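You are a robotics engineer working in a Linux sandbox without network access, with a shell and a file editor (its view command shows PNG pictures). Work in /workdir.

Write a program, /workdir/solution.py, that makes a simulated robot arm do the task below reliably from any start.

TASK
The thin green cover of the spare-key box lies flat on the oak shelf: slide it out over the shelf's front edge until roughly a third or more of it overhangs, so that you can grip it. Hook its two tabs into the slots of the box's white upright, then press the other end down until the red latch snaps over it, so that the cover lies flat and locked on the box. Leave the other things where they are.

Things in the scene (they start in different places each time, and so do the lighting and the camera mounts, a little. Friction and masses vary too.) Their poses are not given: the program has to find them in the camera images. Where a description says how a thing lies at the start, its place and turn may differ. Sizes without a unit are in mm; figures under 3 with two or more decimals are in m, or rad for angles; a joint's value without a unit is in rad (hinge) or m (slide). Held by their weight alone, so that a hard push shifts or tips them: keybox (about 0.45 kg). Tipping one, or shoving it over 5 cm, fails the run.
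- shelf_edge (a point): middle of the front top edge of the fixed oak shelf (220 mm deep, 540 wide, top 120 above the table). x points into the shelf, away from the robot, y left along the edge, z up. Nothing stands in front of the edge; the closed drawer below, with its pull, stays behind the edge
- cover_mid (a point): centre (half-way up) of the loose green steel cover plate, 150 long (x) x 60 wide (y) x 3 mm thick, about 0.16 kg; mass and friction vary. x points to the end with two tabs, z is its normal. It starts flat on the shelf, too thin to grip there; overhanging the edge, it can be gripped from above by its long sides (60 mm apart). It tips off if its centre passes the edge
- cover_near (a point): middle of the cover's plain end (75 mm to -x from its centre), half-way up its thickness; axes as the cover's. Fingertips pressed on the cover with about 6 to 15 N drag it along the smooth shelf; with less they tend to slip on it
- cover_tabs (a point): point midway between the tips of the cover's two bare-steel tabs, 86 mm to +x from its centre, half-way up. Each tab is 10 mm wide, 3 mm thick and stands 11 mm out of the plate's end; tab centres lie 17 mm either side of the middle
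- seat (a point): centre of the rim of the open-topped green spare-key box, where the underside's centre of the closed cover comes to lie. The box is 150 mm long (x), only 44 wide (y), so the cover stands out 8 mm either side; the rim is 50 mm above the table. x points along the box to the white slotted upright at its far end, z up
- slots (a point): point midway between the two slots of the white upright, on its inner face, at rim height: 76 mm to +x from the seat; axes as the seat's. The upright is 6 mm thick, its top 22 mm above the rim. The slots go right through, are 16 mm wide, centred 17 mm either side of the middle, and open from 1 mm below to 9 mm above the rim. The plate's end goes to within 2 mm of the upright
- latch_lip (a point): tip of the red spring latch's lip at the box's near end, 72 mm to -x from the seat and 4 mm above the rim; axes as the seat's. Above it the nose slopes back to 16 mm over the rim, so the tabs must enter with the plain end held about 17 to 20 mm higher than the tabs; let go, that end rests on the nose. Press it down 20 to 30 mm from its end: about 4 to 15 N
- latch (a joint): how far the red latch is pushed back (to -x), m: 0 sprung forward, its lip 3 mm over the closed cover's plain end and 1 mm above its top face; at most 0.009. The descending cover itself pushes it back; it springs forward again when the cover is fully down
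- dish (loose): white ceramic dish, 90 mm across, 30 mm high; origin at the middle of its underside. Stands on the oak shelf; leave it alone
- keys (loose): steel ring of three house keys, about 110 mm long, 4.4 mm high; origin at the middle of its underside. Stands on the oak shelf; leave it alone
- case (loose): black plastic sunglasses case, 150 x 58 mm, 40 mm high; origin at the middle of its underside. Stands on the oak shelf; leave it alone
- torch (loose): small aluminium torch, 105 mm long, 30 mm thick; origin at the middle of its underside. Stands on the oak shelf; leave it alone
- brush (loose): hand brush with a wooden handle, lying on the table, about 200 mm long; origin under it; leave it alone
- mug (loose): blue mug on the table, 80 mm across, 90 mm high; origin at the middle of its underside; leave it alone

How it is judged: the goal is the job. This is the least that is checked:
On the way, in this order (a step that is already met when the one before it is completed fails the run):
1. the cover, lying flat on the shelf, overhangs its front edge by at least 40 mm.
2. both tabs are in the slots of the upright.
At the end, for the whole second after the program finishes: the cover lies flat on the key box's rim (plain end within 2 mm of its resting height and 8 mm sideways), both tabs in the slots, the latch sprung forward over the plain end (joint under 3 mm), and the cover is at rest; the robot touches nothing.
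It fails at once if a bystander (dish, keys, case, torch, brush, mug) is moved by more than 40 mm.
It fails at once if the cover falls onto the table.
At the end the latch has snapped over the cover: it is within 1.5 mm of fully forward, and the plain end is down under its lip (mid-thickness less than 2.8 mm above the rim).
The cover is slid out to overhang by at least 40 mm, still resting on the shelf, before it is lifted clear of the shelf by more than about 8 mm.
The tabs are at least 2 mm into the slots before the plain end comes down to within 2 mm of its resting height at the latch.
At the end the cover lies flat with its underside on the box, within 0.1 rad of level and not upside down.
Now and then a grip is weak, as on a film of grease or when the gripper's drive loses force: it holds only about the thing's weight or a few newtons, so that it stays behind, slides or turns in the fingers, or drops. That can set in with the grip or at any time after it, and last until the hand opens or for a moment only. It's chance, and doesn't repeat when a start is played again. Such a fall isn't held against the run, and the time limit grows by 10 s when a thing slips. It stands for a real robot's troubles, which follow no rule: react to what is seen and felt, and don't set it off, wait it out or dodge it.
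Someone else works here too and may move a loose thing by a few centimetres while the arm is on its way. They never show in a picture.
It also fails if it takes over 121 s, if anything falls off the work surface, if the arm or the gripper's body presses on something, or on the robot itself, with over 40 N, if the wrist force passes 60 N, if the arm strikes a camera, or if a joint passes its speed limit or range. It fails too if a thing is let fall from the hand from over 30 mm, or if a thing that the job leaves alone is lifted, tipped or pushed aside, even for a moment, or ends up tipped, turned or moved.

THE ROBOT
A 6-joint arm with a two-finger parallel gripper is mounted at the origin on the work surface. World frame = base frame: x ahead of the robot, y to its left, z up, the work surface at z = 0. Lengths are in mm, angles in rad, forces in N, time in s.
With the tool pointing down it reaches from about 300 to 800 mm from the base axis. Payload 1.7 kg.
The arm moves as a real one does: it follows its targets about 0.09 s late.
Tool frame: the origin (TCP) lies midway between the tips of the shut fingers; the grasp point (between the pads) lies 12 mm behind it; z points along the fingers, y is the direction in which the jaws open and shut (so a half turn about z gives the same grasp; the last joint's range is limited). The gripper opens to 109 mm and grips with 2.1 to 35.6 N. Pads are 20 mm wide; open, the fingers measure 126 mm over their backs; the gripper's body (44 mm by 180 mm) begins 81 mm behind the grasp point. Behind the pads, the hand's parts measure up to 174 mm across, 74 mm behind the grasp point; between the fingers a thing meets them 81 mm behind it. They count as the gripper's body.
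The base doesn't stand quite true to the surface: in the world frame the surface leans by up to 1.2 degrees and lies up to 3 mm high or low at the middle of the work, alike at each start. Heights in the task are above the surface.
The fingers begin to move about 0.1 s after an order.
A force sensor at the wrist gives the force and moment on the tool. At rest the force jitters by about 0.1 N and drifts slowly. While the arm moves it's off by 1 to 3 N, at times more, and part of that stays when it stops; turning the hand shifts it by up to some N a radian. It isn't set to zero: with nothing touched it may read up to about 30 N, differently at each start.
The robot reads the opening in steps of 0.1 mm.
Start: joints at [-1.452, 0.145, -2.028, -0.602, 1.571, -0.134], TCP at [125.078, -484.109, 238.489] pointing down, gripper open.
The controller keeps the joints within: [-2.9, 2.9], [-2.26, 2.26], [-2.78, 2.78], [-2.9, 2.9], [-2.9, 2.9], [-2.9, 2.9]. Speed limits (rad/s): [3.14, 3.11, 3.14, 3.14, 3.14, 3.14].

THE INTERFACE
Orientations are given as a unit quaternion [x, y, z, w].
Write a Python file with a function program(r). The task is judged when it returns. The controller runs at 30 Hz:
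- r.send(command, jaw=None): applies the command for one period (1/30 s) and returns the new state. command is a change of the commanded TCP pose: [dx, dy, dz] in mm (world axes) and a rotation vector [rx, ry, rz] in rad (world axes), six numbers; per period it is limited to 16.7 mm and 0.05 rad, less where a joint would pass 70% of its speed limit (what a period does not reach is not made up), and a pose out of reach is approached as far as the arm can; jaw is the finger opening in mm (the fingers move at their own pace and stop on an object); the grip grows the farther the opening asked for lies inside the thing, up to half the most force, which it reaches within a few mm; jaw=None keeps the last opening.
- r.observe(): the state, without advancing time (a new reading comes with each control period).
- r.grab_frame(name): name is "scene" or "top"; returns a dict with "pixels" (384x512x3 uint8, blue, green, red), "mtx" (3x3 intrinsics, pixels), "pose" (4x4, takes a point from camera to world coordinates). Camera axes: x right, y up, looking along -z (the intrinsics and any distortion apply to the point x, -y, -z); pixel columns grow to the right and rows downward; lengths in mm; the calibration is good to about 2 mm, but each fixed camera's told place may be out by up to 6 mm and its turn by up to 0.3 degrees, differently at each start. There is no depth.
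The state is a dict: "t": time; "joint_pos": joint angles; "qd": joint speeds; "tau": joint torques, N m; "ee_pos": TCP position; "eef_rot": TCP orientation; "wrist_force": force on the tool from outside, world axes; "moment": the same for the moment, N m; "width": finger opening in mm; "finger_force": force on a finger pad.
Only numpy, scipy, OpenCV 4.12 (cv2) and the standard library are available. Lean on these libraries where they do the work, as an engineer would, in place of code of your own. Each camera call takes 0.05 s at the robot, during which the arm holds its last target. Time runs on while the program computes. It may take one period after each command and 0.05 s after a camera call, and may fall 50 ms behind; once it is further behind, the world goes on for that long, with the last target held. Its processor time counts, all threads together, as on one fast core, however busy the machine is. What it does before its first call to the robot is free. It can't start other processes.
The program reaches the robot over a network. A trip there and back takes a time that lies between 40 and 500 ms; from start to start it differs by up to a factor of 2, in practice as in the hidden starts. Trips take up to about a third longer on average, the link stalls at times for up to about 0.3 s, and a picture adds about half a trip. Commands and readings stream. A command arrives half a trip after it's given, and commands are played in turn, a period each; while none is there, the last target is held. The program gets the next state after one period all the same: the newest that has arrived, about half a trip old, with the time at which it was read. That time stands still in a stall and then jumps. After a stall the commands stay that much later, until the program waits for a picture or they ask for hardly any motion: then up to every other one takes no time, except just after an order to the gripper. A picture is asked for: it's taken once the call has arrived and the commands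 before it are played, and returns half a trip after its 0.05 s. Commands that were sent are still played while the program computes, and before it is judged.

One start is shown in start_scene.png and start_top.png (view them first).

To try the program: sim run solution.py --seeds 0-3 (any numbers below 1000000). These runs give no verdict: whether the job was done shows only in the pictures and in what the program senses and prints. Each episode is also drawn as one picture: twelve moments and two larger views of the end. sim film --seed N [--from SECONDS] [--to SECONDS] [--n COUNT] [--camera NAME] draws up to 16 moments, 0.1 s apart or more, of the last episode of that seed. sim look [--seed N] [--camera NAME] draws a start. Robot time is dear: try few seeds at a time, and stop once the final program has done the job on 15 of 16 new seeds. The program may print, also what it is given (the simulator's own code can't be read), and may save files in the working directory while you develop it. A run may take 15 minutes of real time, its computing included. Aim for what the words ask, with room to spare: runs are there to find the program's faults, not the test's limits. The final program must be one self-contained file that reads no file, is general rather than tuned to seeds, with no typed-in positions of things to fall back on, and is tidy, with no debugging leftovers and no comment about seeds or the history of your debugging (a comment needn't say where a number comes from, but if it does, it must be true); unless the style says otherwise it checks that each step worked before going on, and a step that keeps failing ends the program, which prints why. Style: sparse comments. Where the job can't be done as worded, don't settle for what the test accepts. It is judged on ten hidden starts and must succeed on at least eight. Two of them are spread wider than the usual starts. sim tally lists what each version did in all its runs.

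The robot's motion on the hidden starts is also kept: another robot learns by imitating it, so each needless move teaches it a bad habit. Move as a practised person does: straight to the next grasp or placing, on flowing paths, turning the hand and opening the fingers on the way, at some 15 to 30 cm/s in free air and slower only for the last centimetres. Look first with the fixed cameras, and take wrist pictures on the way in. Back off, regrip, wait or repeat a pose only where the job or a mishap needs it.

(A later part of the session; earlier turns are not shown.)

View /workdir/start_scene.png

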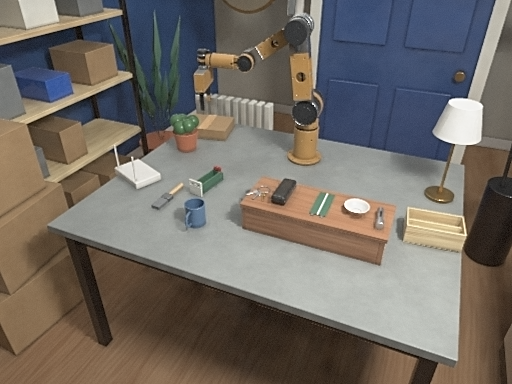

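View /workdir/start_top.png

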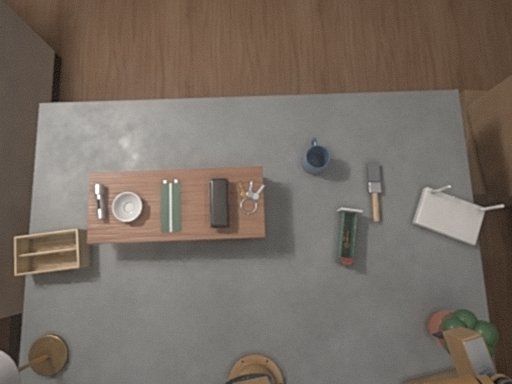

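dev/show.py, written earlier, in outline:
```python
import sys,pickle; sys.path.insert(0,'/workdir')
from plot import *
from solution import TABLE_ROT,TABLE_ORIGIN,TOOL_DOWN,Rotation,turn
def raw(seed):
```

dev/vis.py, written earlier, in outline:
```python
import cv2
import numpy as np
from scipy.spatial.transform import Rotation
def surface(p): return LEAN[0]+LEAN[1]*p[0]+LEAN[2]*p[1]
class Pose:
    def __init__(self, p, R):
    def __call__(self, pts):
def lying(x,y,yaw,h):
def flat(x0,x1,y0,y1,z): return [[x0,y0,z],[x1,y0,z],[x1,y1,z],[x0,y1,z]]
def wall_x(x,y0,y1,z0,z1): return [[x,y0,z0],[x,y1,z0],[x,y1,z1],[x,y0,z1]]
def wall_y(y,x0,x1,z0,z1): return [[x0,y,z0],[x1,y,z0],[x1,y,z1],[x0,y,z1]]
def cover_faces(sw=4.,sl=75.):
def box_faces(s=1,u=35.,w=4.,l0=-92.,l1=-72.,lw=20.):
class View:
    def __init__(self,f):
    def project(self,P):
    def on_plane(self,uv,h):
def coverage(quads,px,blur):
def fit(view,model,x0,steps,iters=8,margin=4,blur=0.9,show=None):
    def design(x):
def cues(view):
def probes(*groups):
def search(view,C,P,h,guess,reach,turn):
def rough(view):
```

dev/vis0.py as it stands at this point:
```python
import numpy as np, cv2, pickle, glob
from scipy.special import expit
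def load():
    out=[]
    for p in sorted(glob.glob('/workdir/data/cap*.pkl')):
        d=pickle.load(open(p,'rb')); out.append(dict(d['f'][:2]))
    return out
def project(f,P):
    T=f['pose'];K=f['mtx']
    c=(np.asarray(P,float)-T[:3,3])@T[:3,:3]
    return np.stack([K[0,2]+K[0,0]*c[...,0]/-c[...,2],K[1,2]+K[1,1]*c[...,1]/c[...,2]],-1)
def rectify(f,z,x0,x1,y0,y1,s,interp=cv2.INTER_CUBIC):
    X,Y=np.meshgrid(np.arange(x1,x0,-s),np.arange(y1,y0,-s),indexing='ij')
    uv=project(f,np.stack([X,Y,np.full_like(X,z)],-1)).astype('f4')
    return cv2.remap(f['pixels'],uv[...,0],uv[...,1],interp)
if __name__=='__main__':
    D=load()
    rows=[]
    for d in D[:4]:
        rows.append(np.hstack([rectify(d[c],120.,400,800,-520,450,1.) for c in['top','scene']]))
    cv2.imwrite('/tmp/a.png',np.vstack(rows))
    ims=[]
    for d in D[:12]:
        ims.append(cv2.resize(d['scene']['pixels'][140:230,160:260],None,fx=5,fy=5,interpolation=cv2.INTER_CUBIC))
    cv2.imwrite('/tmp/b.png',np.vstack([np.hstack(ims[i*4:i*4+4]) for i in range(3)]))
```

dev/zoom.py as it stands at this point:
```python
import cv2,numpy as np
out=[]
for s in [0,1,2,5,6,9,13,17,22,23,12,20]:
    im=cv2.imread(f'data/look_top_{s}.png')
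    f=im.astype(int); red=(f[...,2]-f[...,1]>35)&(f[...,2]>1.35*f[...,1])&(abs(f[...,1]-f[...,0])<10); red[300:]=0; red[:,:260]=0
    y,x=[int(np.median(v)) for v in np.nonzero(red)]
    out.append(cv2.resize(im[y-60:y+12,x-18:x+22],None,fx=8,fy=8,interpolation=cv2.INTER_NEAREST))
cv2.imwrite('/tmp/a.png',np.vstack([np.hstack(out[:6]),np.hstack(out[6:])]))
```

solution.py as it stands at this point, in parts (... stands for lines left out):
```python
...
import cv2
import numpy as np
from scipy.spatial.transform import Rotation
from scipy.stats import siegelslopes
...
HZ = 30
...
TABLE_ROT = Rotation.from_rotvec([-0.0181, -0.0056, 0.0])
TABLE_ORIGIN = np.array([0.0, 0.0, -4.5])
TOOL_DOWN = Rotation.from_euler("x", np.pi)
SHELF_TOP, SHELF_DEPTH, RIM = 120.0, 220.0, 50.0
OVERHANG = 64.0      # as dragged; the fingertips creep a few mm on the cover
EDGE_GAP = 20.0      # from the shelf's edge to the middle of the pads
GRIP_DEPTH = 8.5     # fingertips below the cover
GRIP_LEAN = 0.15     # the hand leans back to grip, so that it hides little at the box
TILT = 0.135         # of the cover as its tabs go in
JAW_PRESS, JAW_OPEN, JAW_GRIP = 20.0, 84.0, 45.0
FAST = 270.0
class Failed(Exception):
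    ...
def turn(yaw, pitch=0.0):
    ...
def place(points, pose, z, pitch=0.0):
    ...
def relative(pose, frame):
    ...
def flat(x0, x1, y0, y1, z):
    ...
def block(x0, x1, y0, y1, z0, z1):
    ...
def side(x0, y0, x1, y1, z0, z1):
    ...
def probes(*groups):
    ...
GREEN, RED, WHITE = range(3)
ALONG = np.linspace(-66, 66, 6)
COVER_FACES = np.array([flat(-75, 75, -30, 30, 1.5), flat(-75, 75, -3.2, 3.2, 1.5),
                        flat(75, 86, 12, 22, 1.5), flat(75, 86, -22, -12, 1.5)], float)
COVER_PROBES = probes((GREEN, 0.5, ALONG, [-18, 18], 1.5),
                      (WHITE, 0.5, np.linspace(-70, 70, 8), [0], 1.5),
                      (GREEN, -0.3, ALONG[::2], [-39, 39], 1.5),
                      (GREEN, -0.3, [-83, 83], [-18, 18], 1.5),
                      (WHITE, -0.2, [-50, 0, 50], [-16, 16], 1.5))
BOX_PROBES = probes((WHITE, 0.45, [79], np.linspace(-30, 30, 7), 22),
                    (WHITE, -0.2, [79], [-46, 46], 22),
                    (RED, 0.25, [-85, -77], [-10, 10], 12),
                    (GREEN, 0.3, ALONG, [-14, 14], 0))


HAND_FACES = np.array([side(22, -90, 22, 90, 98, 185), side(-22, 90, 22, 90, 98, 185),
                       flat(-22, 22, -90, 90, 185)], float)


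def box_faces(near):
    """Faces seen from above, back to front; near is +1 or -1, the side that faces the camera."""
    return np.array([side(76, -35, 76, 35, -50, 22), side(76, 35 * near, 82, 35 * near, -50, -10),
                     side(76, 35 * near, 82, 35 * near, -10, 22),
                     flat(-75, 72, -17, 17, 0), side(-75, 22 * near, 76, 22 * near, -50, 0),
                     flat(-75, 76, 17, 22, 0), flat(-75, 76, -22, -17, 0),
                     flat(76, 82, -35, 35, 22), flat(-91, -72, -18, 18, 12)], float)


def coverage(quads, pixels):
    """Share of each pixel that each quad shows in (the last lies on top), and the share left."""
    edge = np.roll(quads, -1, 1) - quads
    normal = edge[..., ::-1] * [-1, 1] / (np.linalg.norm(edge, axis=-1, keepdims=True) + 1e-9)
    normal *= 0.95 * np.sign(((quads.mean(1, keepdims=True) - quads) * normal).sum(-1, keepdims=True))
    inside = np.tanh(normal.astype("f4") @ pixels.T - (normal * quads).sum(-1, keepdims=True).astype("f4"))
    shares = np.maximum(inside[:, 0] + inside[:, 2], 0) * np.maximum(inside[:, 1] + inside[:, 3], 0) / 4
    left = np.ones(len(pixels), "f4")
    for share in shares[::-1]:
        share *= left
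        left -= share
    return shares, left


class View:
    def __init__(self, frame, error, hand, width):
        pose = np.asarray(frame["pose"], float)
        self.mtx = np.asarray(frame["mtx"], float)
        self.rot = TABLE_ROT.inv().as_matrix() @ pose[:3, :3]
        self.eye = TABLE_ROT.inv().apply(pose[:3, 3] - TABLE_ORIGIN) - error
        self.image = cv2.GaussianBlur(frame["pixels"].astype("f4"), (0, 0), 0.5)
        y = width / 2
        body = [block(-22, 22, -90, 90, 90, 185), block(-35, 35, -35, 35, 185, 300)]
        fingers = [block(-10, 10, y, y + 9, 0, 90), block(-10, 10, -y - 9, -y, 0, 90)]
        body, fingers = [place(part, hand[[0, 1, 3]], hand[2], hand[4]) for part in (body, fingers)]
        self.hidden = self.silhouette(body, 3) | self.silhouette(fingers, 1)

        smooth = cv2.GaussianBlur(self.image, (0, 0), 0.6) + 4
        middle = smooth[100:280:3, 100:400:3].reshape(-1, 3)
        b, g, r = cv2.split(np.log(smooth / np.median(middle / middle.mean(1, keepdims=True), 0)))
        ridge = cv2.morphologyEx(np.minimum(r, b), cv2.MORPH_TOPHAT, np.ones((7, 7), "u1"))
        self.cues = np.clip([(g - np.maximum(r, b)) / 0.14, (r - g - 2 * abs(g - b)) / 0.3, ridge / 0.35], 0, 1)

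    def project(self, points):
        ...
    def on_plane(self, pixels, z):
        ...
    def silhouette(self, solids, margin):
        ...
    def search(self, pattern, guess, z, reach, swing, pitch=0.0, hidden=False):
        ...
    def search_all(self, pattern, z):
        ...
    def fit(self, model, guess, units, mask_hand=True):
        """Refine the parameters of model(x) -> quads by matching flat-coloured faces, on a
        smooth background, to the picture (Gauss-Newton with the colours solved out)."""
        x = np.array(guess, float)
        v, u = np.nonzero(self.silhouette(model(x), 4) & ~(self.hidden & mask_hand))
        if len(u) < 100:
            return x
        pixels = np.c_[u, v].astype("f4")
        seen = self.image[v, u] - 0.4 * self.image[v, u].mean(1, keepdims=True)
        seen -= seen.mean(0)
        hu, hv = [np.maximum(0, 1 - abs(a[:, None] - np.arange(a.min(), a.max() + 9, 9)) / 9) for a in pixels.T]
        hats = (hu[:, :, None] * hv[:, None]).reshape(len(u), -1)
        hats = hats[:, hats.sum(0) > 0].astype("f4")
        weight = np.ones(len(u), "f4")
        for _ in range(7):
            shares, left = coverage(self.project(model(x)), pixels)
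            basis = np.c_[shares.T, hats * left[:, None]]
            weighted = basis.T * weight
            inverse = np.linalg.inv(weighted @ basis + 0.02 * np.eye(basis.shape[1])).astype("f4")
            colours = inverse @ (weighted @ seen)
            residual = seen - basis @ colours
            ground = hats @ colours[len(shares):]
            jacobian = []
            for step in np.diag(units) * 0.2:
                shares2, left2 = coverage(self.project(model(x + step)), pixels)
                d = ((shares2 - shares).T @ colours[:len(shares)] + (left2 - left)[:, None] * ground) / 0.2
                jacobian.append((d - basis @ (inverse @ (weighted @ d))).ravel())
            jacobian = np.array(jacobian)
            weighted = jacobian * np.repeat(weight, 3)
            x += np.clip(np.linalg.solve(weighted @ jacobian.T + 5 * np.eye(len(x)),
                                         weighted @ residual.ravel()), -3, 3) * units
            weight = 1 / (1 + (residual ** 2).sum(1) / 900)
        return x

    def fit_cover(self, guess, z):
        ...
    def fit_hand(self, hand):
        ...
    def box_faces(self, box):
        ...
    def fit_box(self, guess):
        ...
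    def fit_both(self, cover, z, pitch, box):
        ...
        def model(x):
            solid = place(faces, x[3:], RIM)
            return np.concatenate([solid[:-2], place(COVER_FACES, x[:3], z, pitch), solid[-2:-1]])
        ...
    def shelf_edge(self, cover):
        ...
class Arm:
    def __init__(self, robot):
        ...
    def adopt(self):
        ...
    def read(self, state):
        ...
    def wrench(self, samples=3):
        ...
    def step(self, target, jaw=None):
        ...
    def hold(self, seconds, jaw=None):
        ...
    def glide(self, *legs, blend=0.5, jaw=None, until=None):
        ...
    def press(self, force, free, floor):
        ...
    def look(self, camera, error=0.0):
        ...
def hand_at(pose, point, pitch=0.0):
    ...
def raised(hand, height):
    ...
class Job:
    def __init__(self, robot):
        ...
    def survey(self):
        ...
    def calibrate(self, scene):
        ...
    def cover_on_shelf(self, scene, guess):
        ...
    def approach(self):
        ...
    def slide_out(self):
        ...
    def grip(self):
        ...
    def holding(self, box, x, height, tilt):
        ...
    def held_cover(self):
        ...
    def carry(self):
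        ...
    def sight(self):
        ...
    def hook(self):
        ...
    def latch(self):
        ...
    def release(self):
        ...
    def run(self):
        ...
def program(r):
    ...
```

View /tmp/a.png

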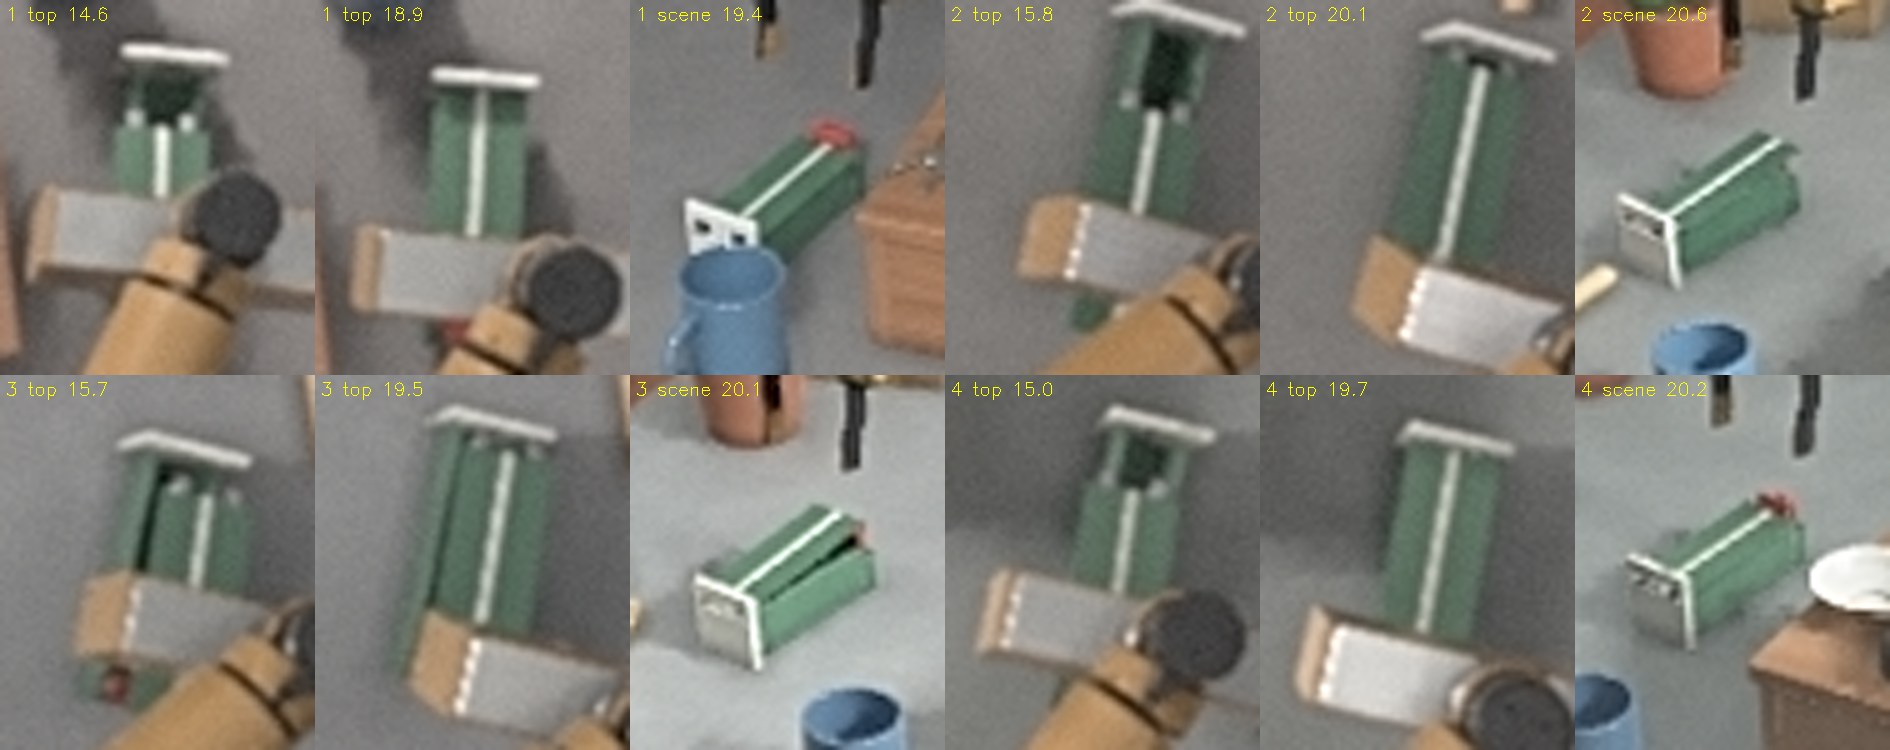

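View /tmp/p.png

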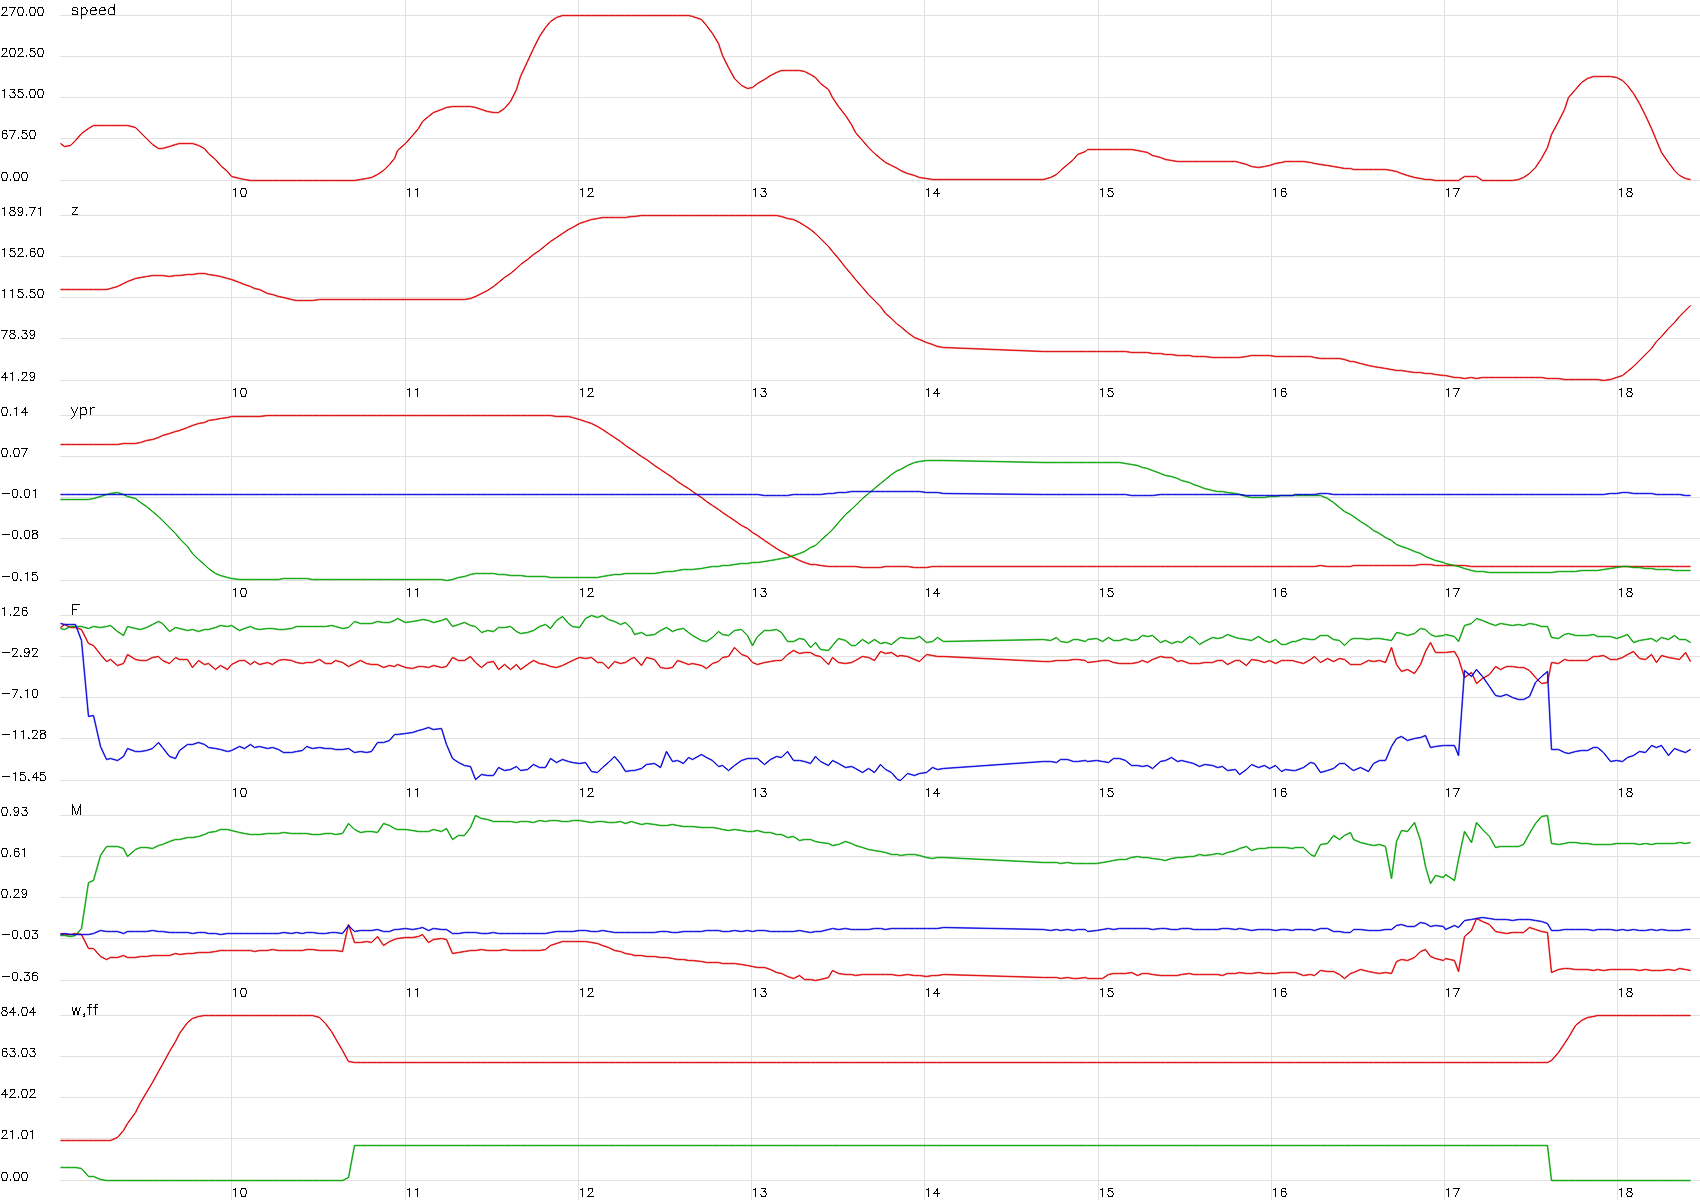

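```bash
cd /workdir; python3 - <<'E'
s=open('solution.py').read()
def rep(a,b):
    global s
    assert s.count(a)==1,(a,s.count(a)); s=s.replace(a,b)
a=s.index("def box_faces(near)");b=s.index("def coverage")
s=s[:a]+'''def box_faces(near):
    """Faces seen from above, back to front; near is +1 or -1, the side that faces the camera.
    A cover lies over all but the last four."""
    return np.array([side(76, -35, 76, 35, -50, 0), flat(-75, 74, -17, 17, 0),
                     side(-75, -17 * near, 74, -17 * near, -20, 0), side(-75, 22 * near, 76, 22 * near, -50, 0),
                     flat(-75, 76, 17, 22, 0), flat(-75, 76, -22, -17, 0), flat(-91, -72, -18, 18, 12),
                     side(76, -35, 76, 35, 3, 22), side(76, 35 * near, 82, 35 * near, -50, -10),
                     side(76, 35 * near, 82, 35 * near, -10, 22), flat(76, 82, -35, 35, 22)], float)


'''+s[b:]
rep("solid[:-2], place(COVER_FACES, x[:3], z, pitch), solid[-2:-1]","solid[:-4], place(COVER_FACES, x[:3], z, pitch), solid[-4:]")
open('solution.py','w').write(s)
E
cd dev; cat > ev.py <<'E'
import sys,re; sys.path.insert(0,'..')
src=open('../solution.py').read()
src=src.replace("            weight = 1 / (1 +","            self.dbg=(u,v,seen,residual)\n            weight = 1 / (1 +")
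exec(src)
from show import raw
from vis0 import load
from vis import sheet
import pickle
np.set_printoptions(precision=2,suppress=True,linewidth=200)
def view(f,s,err=0.):
    class R:
        observe=lambda _:s
        grab_frame=lambda _,n:f
    a=Arm(R()); return a,a.look('x',err)
def dbg(V):
    u,v,I,res=V.dbg; a=np.zeros_like(V.image);b=a.copy(); a[v,u]=I*2+90;b[v,u]=(I-res)*2+90
    s=np.s_[v.min():v.max()+1,u.min():u.max()+1]
    return np.hstack([a[s],b[s],128+2*(a-b)[s]]).clip(0,255).astype('u1')
if __name__=='__main__':
  s0=pickle.load(open('../data/cap0.pkl','rb'))['s']; show=[];D=[]
  for d in load():
    a,v=view(d['top'],s0); box=v.fit_box(v.search_all(BOX_PROBES,RIM)[1]); full=dbg(v); o=[]
    for x1 in (40,68):
        v.hidden=v.silhouette(place([block(-120,x1,-60,60,-50,0)],box,RIM),0)
        b=v.fit_box(box+[1,-1,.01]); r=relative(b,box); o+=[r[0],r[1]+76*r[2],r[2]*100]
    D.append(o); show.append(full)
  D=np.array(D); print(D,D.mean(0),D.std(0),sep='\n'); sheet(show[:8],'/tmp/b.png',k=4)
  show=[]
  for sd in (1,2,3,4):
    F=raw(sd)['f']; a,v=view(*F[0][1:]); box0=v.fit_box(v.search_all(BOX_PROBES,RIM)[1])
    j=Job.__new__(Job); j.grip_at,j.depth,j.angle=-37,8.5,.133; j.arm,top=view(*F[4][1:])
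    held,z,pitch=j.held_cover()
    score, cover = top.search(COVER_PROBES, held, z, 15, 0.04, pitch)
    plate = top.silhouette(place(COVER_FACES, cover, z, pitch), 1)
    box_score, box = top.search(BOX_PROBES, box0, RIM, 60, 0.32, hidden=plate)
    print(sd,relative(cover,held),relative(box,box0))
    for k in range(2):
        cover, box = top.fit_both(cover, z, pitch, box); r=relative(box,box0); c=relative(cover,held)
        print('  ',c[0],c[1]+75*c[2],c[2],'|',r[0],r[1]+76*r[2],r[2])
    show.append(dbg(top))
    a,top=view(*F[5][1:]); cover,box=top.fit_both(box,RIM+1.5,0,box); print('  end',relative(cover,box)); show.append(dbg(top))
  sheet(show,'/tmp/a.png',n=2,k=6)
E
python3 ev.py
```

View /tmp/a.png

```text
[[-0.1   0.17 -0.18 -0.01 -0.05 -0.28]
 [-0.09  0.76  1.53 -0.13  0.37  1.37]
 [-0.08  0.2   0.31  0.02  0.36  0.26]
 [-0.13  0.07  0.72 -0.07 -0.04  1.08]
 [-0.   -0.32  0.3   0.25 -0.38  0.16]
 [-0.05 -1.02  1.89  0.14 -2.84  1.58]
 [-0.04 -0.51  1.88 -0.03 -1.41  1.62]
 [-0.13 -0.27  1.36  0.08 -1.8   1.45]
 [ 0.01  1.36  0.95 -0.01  1.62  0.57]
 [ 0.04 -0.21  1.27  0.13 -1.92  1.22]
 [-0.18  0.87  0.78 -0.32 -0.43  1.26]
 [ 0.27  0.39  0.63  0.43 -0.56  0.86]
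 [-0.08 -2.37  1.21 -0.06 -3.41  0.57]
 [-0.39 -1.93  1.42 -0.1  -2.75  1.81]]
[-0.07 -0.2   1.    0.02 -0.95  0.97]
[0.14 0.99 0.59 0.17 1.39 0.6 ]
1 [-13.42  10.39   0.  ] [-2.23 -6.33  0.08]
   -14.176538142369612 10.791176356836447 0.019309431897821375 | -0.2328462509079391 0.6291842540393408 0.011118418518029152
   -13.994721851980243 10.825233965439429 0.02335766252431401 | -0.15667220013229832 0.4279328953878769 0.010783029040983882
  end [-9.79 -0.66  0.  ]
2 [2.05 3.71 0.  ] [18.96 -0.82 -0.08]
   2.203842195269921 1.587983221733807 0.014943561990848564 | 18.264965643770676 -4.882688365742051 0.021915987358211042
   2.1365772086483807 1.6379128663245939 0.016895031107897418 | 18.430700272846597 -4.737080144357034 0.022767953253822137
  end [-14.13   4.06   0.01]
3 [ 6.53 -1.55 -0.04] [-17.14  20.64  -0.04]
   6.6163515405959865 -2.7544785191958336 0.0007211853773896326 | -17.019250606344304 18.544265978800173 -0.0069280835070457125
   6.715300033496254 -2.6351956895950943 0.0037246515907227162 | -17.007564781259074 18.687823564944168 -0.006836487148974391
  end [  6.18 -10.92   0.02]
4 [-3.6   2.24  0.04] [ 0.68 -2.92 -0.  ]
   -0.09881499103605125 8.42000235582698 0.0215145706052286 | -0.05800503916553506 0.14465433256506977 -0.0024166309434693056
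   1.016787917485156 8.138530767396576 0.009688931689627311 | -0.11564484739328595 1.1182533919707107 -0.004111330294079646
  end [-4.12 -2.64  0.  ]
```

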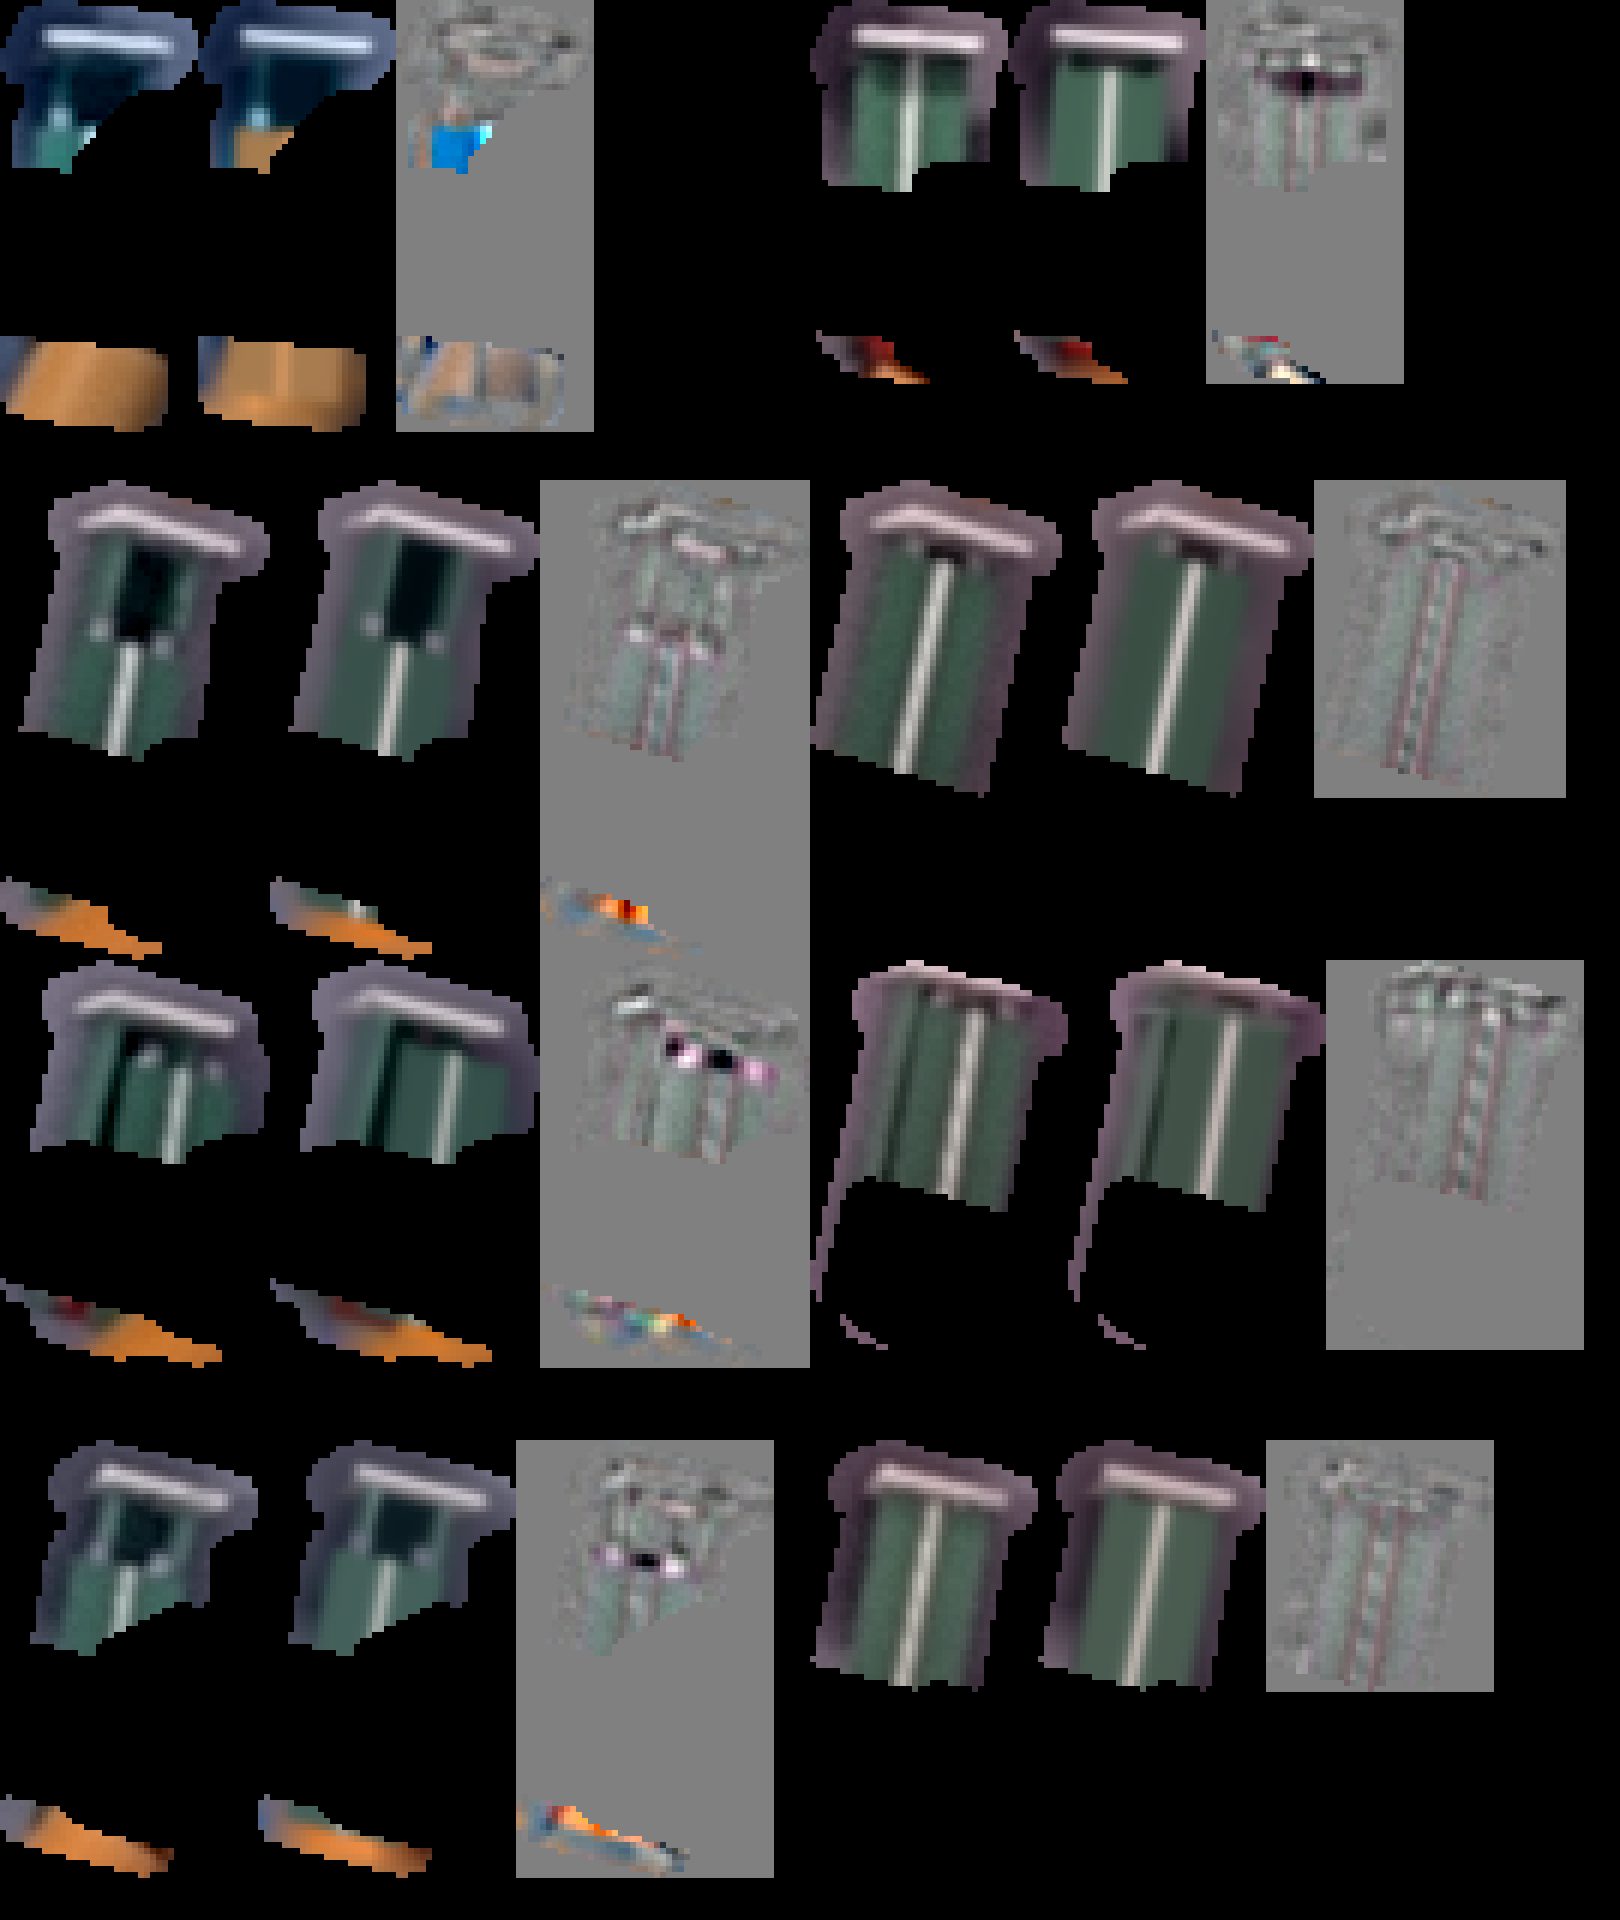

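```bash
cd /workdir/dev; cat > ev2.py <<'E'
from ev import *
s0=pickle.load(open('../data/cap0.pkl','rb'))['s']
def faces(ul,ur,wi,wo=22,zb=-50,x0=76,x1=82,lw=18):
    return np.array([side(76, -ur, 76, ul, -50, 0), flat(-75, 74, -wi, wi, 0),
                     side(-75, -wi, 74, -wi, -20, 0), side(-75, wo, 76, wo, -50, 0),
                     flat(-75, 76, wi, wo, 0), flat(-75, 76, -wo, -wi, 0), flat(-91, -72, -lw, lw, 12),
                     side(76, -ur, 76, ul, 3, 22), side(76, ul, 82, ul, -50, -10),
                     side(76, ul, 82, ul, -10, 22), flat(x0, x1, -ur, ul, 22)], float)
for gamma in (1,2.2):
  D=[];show=[]
  for d in load():
    a,v=view(d['top'],s0); box=v.fit_box(v.search_all(BOX_PROBES,RIM)[1])
    if gamma!=1: v.image=(v.image/130)**gamma*80
    x=np.r_[box,35,35,17,76,82]
    for k in range(3): x=v.fit(lambda x:place(faces(*x[3:6],x0=x[6],x1=158-x[6]),x,RIM),x,[1,1,.01,1,1,.5,.3,1])
    r=relative(x[:3],box); D.append([box[1],r[1]+76*r[2],r[2]*100,*x[3:7]]); show.append(dbg(v)[:24])
  D=np.array(D); print(D,D.mean(0),D.std(0),sep='\n')
  if gamma==1: sheet(show,'/tmp/a.png',n=2,k=7)
E
python3 ev2.py
```

View /tmp/a.png

```text
[[-327.59   -0.4    -0.12   34.03   33.7    17.36   75.6 ]
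 [-208.3    -2.7    -0.86   37.17   28.19   18.79   75.64]
 [-190.83    0.11    0.01   34.66   34.32   16.14   74.75]
 [-299.13   -0.14   -0.01   31.68   34.78   17.17   75.64]
 [-339.44   -0.46   -0.4    30.32   34.29   17.28   75.25]
 [-394.07   -0.29   -0.01   30.67   35.14   17.7    75.47]
 [-387.22    0.26   -0.14   30.38   34.72   16.65   75.18]
 [-371.05   -0.12    0.09   31.56   34.15   17.75   75.71]
 [-248.93   -1.58   -0.42   34.34   31.61   18.37   75.06]
 [-290.27   -0.26    0.06   30.61   34.67   17.36   75.59]
 [-332.84   -0.46   -0.22   31.3    34.52   17.45   75.33]
 [-299.56    3.34    0.8    29.74   37.96   13.82   75.17]
 [-294.9     0.54    0.47   30.76   36.4    17.55   74.99]
 [-310.71    0.62    0.21   29.97   32.91   16.85   75.64]]
[-306.77   -0.11   -0.04   31.94   34.1    17.16   75.36]
[58.2   1.26  0.39  2.14  2.16  1.12  0.29]
[[-327.59   -0.3    -0.05   33.13   33.55   17.83   76.31]
 [-208.3    -1.1     0.66   34.38   29.69   19.64   76.48]
 [-190.83    0.01    0.13   33.98   33.5    16.91   75.64]
 [-299.13    0.17    0.33   31.86   34.87   17.68   76.22]
 [-339.44   -0.62   -0.57   29.99   33.65   17.87   76.06]
 [-394.07   -0.1     0.07   30.51   34.78   18.34   76.37]
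 [-387.22   -0.03   -0.28   30.37   33.83   17.78   76.13]
 [-371.05    0.39    0.4    31.33   33.98   18.3    76.61]
 [-248.93   -1.23   -0.51   33.56   31.47   19.06   75.99]
 [-290.27   -0.23    0.01   30.56   34.11   17.99   76.38]
 [-332.84    0.74    0.53   31.09   35.58   17.59   75.98]
 [-299.56    2.41    0.91   30.9    36.83   15.24   75.71]
 [-294.9     0.84    0.44   30.51   36.     18.19   76.02]
 [-310.71    2.85    0.84   28.32   35.62   15.99   76.38]]
[-306.77    0.27    0.21   31.46   34.1    17.74   76.16]
[58.2   1.12  0.45  1.66  1.77  1.08  0.27]
```

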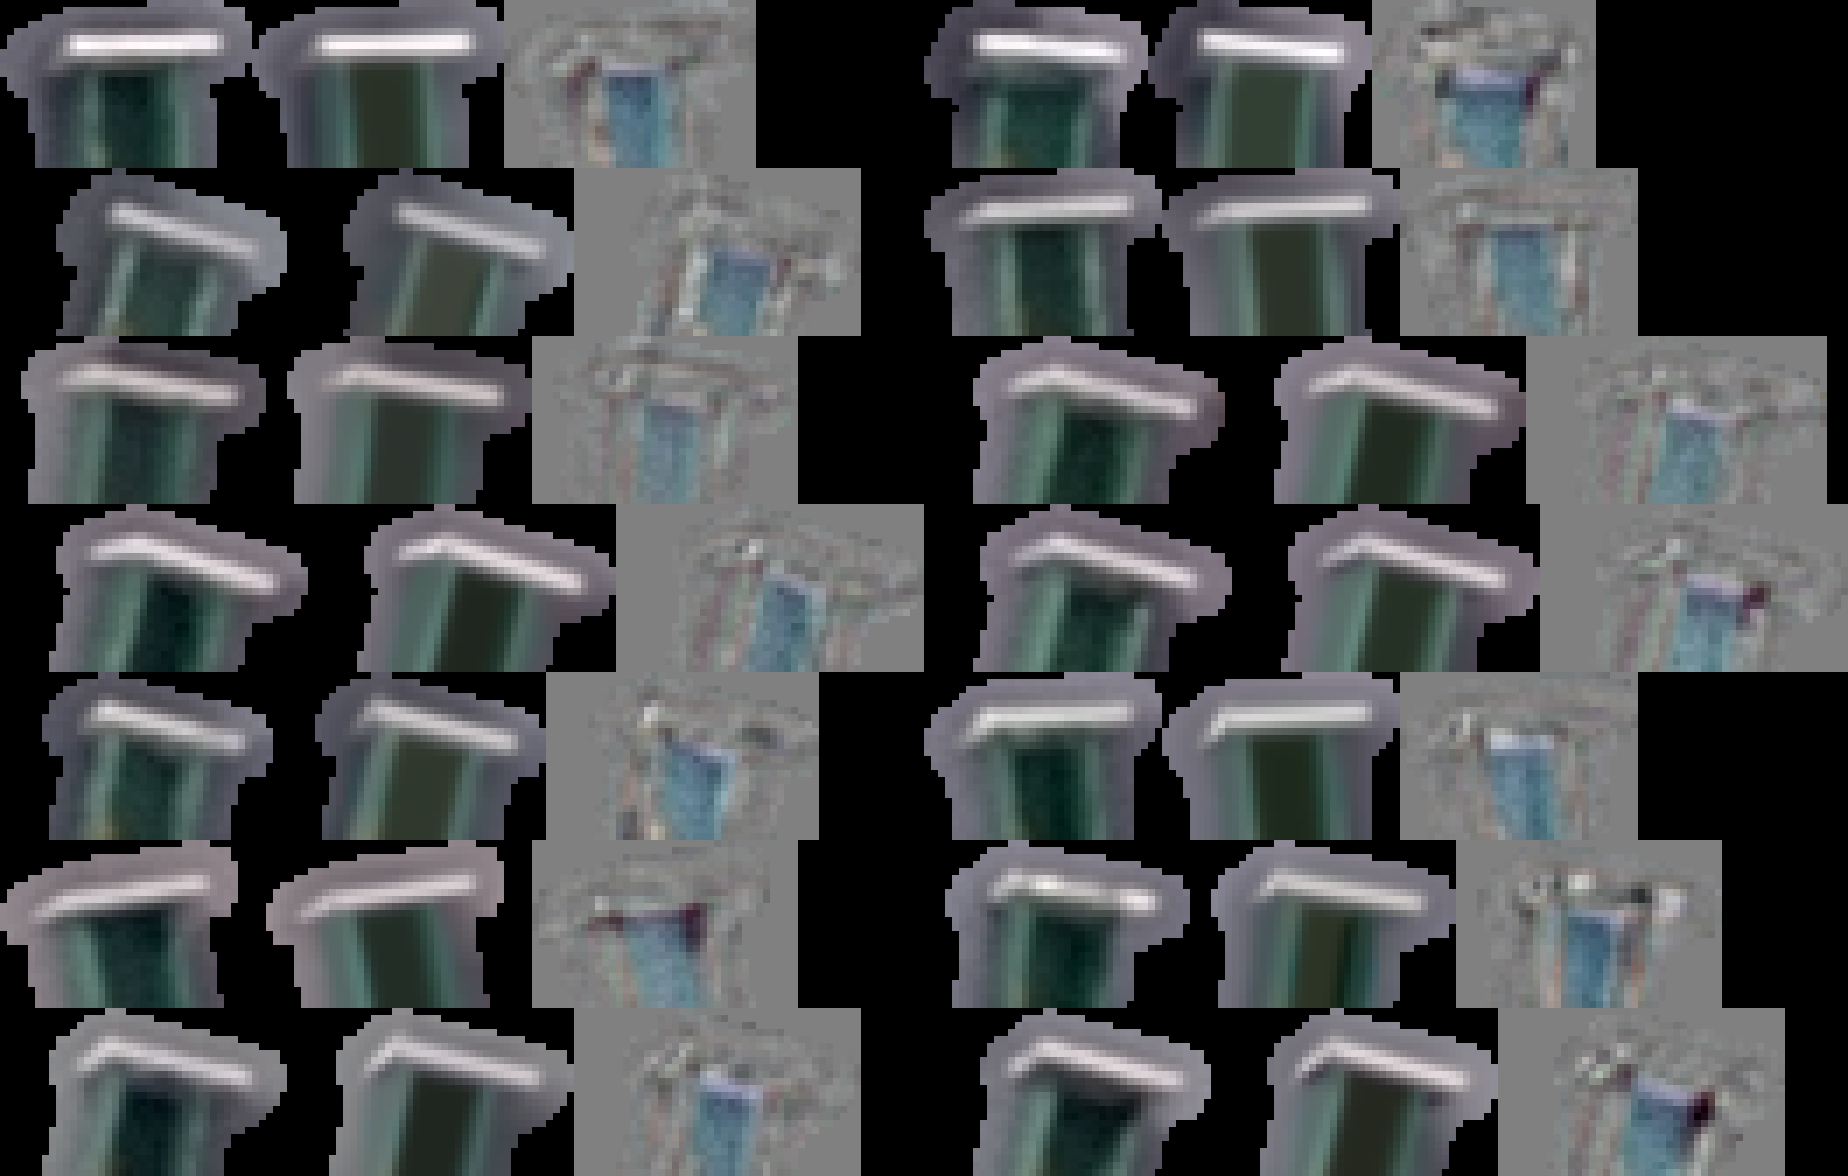

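```bash
cd /workdir; python3 - <<'E'
s=open('solution.py').read()
def rep(a,b):
    global s
    assert s.count(a)==1,(a,s.count(a)); s=s.replace(a,b)
a=s.index("def box_faces(near)");b=s.index("def coverage")
s=s[:a]+'''def box_faces(near):
    """Faces seen from above, back to front; near is +1 or -1, the side that faces the camera.
    Unevenly lit faces are split. A cover lies over all but the last three."""
    flank = [side(76, 34 * near, 82, 34 * near, z, z + 18) for z in (-50, -32, -14, 4)]
    inside = [flat(x0, x1, -17, 17, 0) for x0, x1 in ((-75, -50), (-50, 20), (20, 74))]
    walls = [side(-75, -17 * near, 74, -17 * near, -20, 0), side(-75, 22 * near, 76, 22 * near, -50, 0),
             flat(-75, 76, 17, 22, 0), flat(-75, 76, -22, -17, 0)]
    return np.array([side(76, -34, 76, 34, -50, 0), *flank[:3], *inside, *walls, flat(-91, -72, -18, 18, 12),
                     side(76, -34, 76, 34, 0, 22), flank[3], flat(76, 82, -34, 34, 22)], float)


'''+s[b:]
rep("solid[:-4], place(COVER_FACES, x[:3], z, pitch), solid[-4:]","solid[:-3], place(COVER_FACES, x[:3], z, pitch), solid[-3:]")
rep('''        body = [block(-22, 22, -90, 90, 90, 185), block(-35, 35, -35, 35, 185, 300)]
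''','''        body = [block(-150, 22, -90, 90, 93, 185), block(-22, 22, -22, 22, 185, 270)]
''')
rep("self.silhouette(body, 3)","self.silhouette(body, 2)")
open('solution.py','w').write(s)
s=open('dev/ev.py').read()
rep("score, cover = top.search(COVER_PROBES, held, z, 15, 0.04, pitch)","cover=held")
rep("j.arm,top=view(*F[4][1:])","j.arm,top=view(*F[4][1:],err)")
rep("view(*F[0][1:]);","view(*F[0][1:],err);")
rep("view(*F[5][1:]);","view(*F[5][1:],err);")
rep("    F=raw(sd)['f'];","    err=np.array({1:[-8.4,8.7,0],2:[3.3,1.4,0],3:[-.7,-2.2,0],4:[-2.5,2.5,0]}[sd]); F=raw(sd)['f'];")
rep("c[0],c[1]+75*c[2],c[2],'|',r[0],r[1]+76*r[2],r[2]","np.array([c[0],c[1]+75*c[2],c[2]*100]),np.array([r[0],r[1]+76*r[2],r[2]*100])")
open('dev/ev.py','w').write(s)
E
cd dev; python3 ev.py
```

View /tmp/a.png

```text
[[-0.06  0.22 -0.25 -0.02  0.01 -0.24]
 [-0.14  1.1   1.35 -0.19  0.84  1.25]
 [-0.17  0.05  0.27 -0.12  0.64 -0.04]
 [-0.2   0.03  0.67 -0.17 -0.37  1.01]
 [ 0.02 -0.38  0.2   0.22 -0.94  0.23]
 [-0.   -1.14  1.72  0.18 -2.34  1.52]
 [ 0.02 -0.53  1.61  0.05 -1.38  1.35]
 [-0.19 -0.23  1.11  0.01 -1.28  1.24]
 [-0.13  0.93  0.83 -0.16  1.05  0.56]
 [-0.03 -1.16  1.13  0.03 -2.08  0.99]
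 [-0.41  1.09  0.87 -0.58 -0.59  1.3 ]
 [ 0.25  0.28  0.91  0.41 -0.56  1.05]
 [-0.03 -1.87  1.15 -0.1  -2.59  0.77]
 [-0.46 -1.1   1.59 -0.23 -1.56  1.96]]
[-0.11 -0.19  0.94 -0.05 -0.8   0.93]
[0.17 0.87 0.55 0.23 1.12 0.59]
1 [0. 0. 0.] [-2.24 -6.32  0.08]
   [-3.77  3.04  4.68] [-0.27  0.82  1.  ]
   [-3.76  3.03  4.67] [-0.27  0.84  1.05]
  end [-11.89  -0.83   0.  ]
2 [0. 0. 0.] [18.96 -0.77 -0.08]
   [-2.42 -0.75  1.73] [18.4  -4.73  2.18]
   [-2.4  -0.71  1.82] [18.48 -4.5   2.23]
  end [-14.21   3.66   0.02]
3 [0. 0. 0.] [-17.21  20.59  -0.04]
   [-3.34 -0.74  0.87] [-17.23  18.83   0.85]
   [-3.52 -0.68  1.05] [-17.08  18.56   0.98]
  end [  6.14 -11.12   0.04]
4 [0. 0. 0.] [-2.24 -3.6   0.04]
   [-0.33  6.9   4.09] [-0.3  -0.15 -0.6 ]
   [-0.38  6.95  4.19] [-0.29  0.77 -0.6 ]
  end [-4.09 -1.27  0.  ]
```

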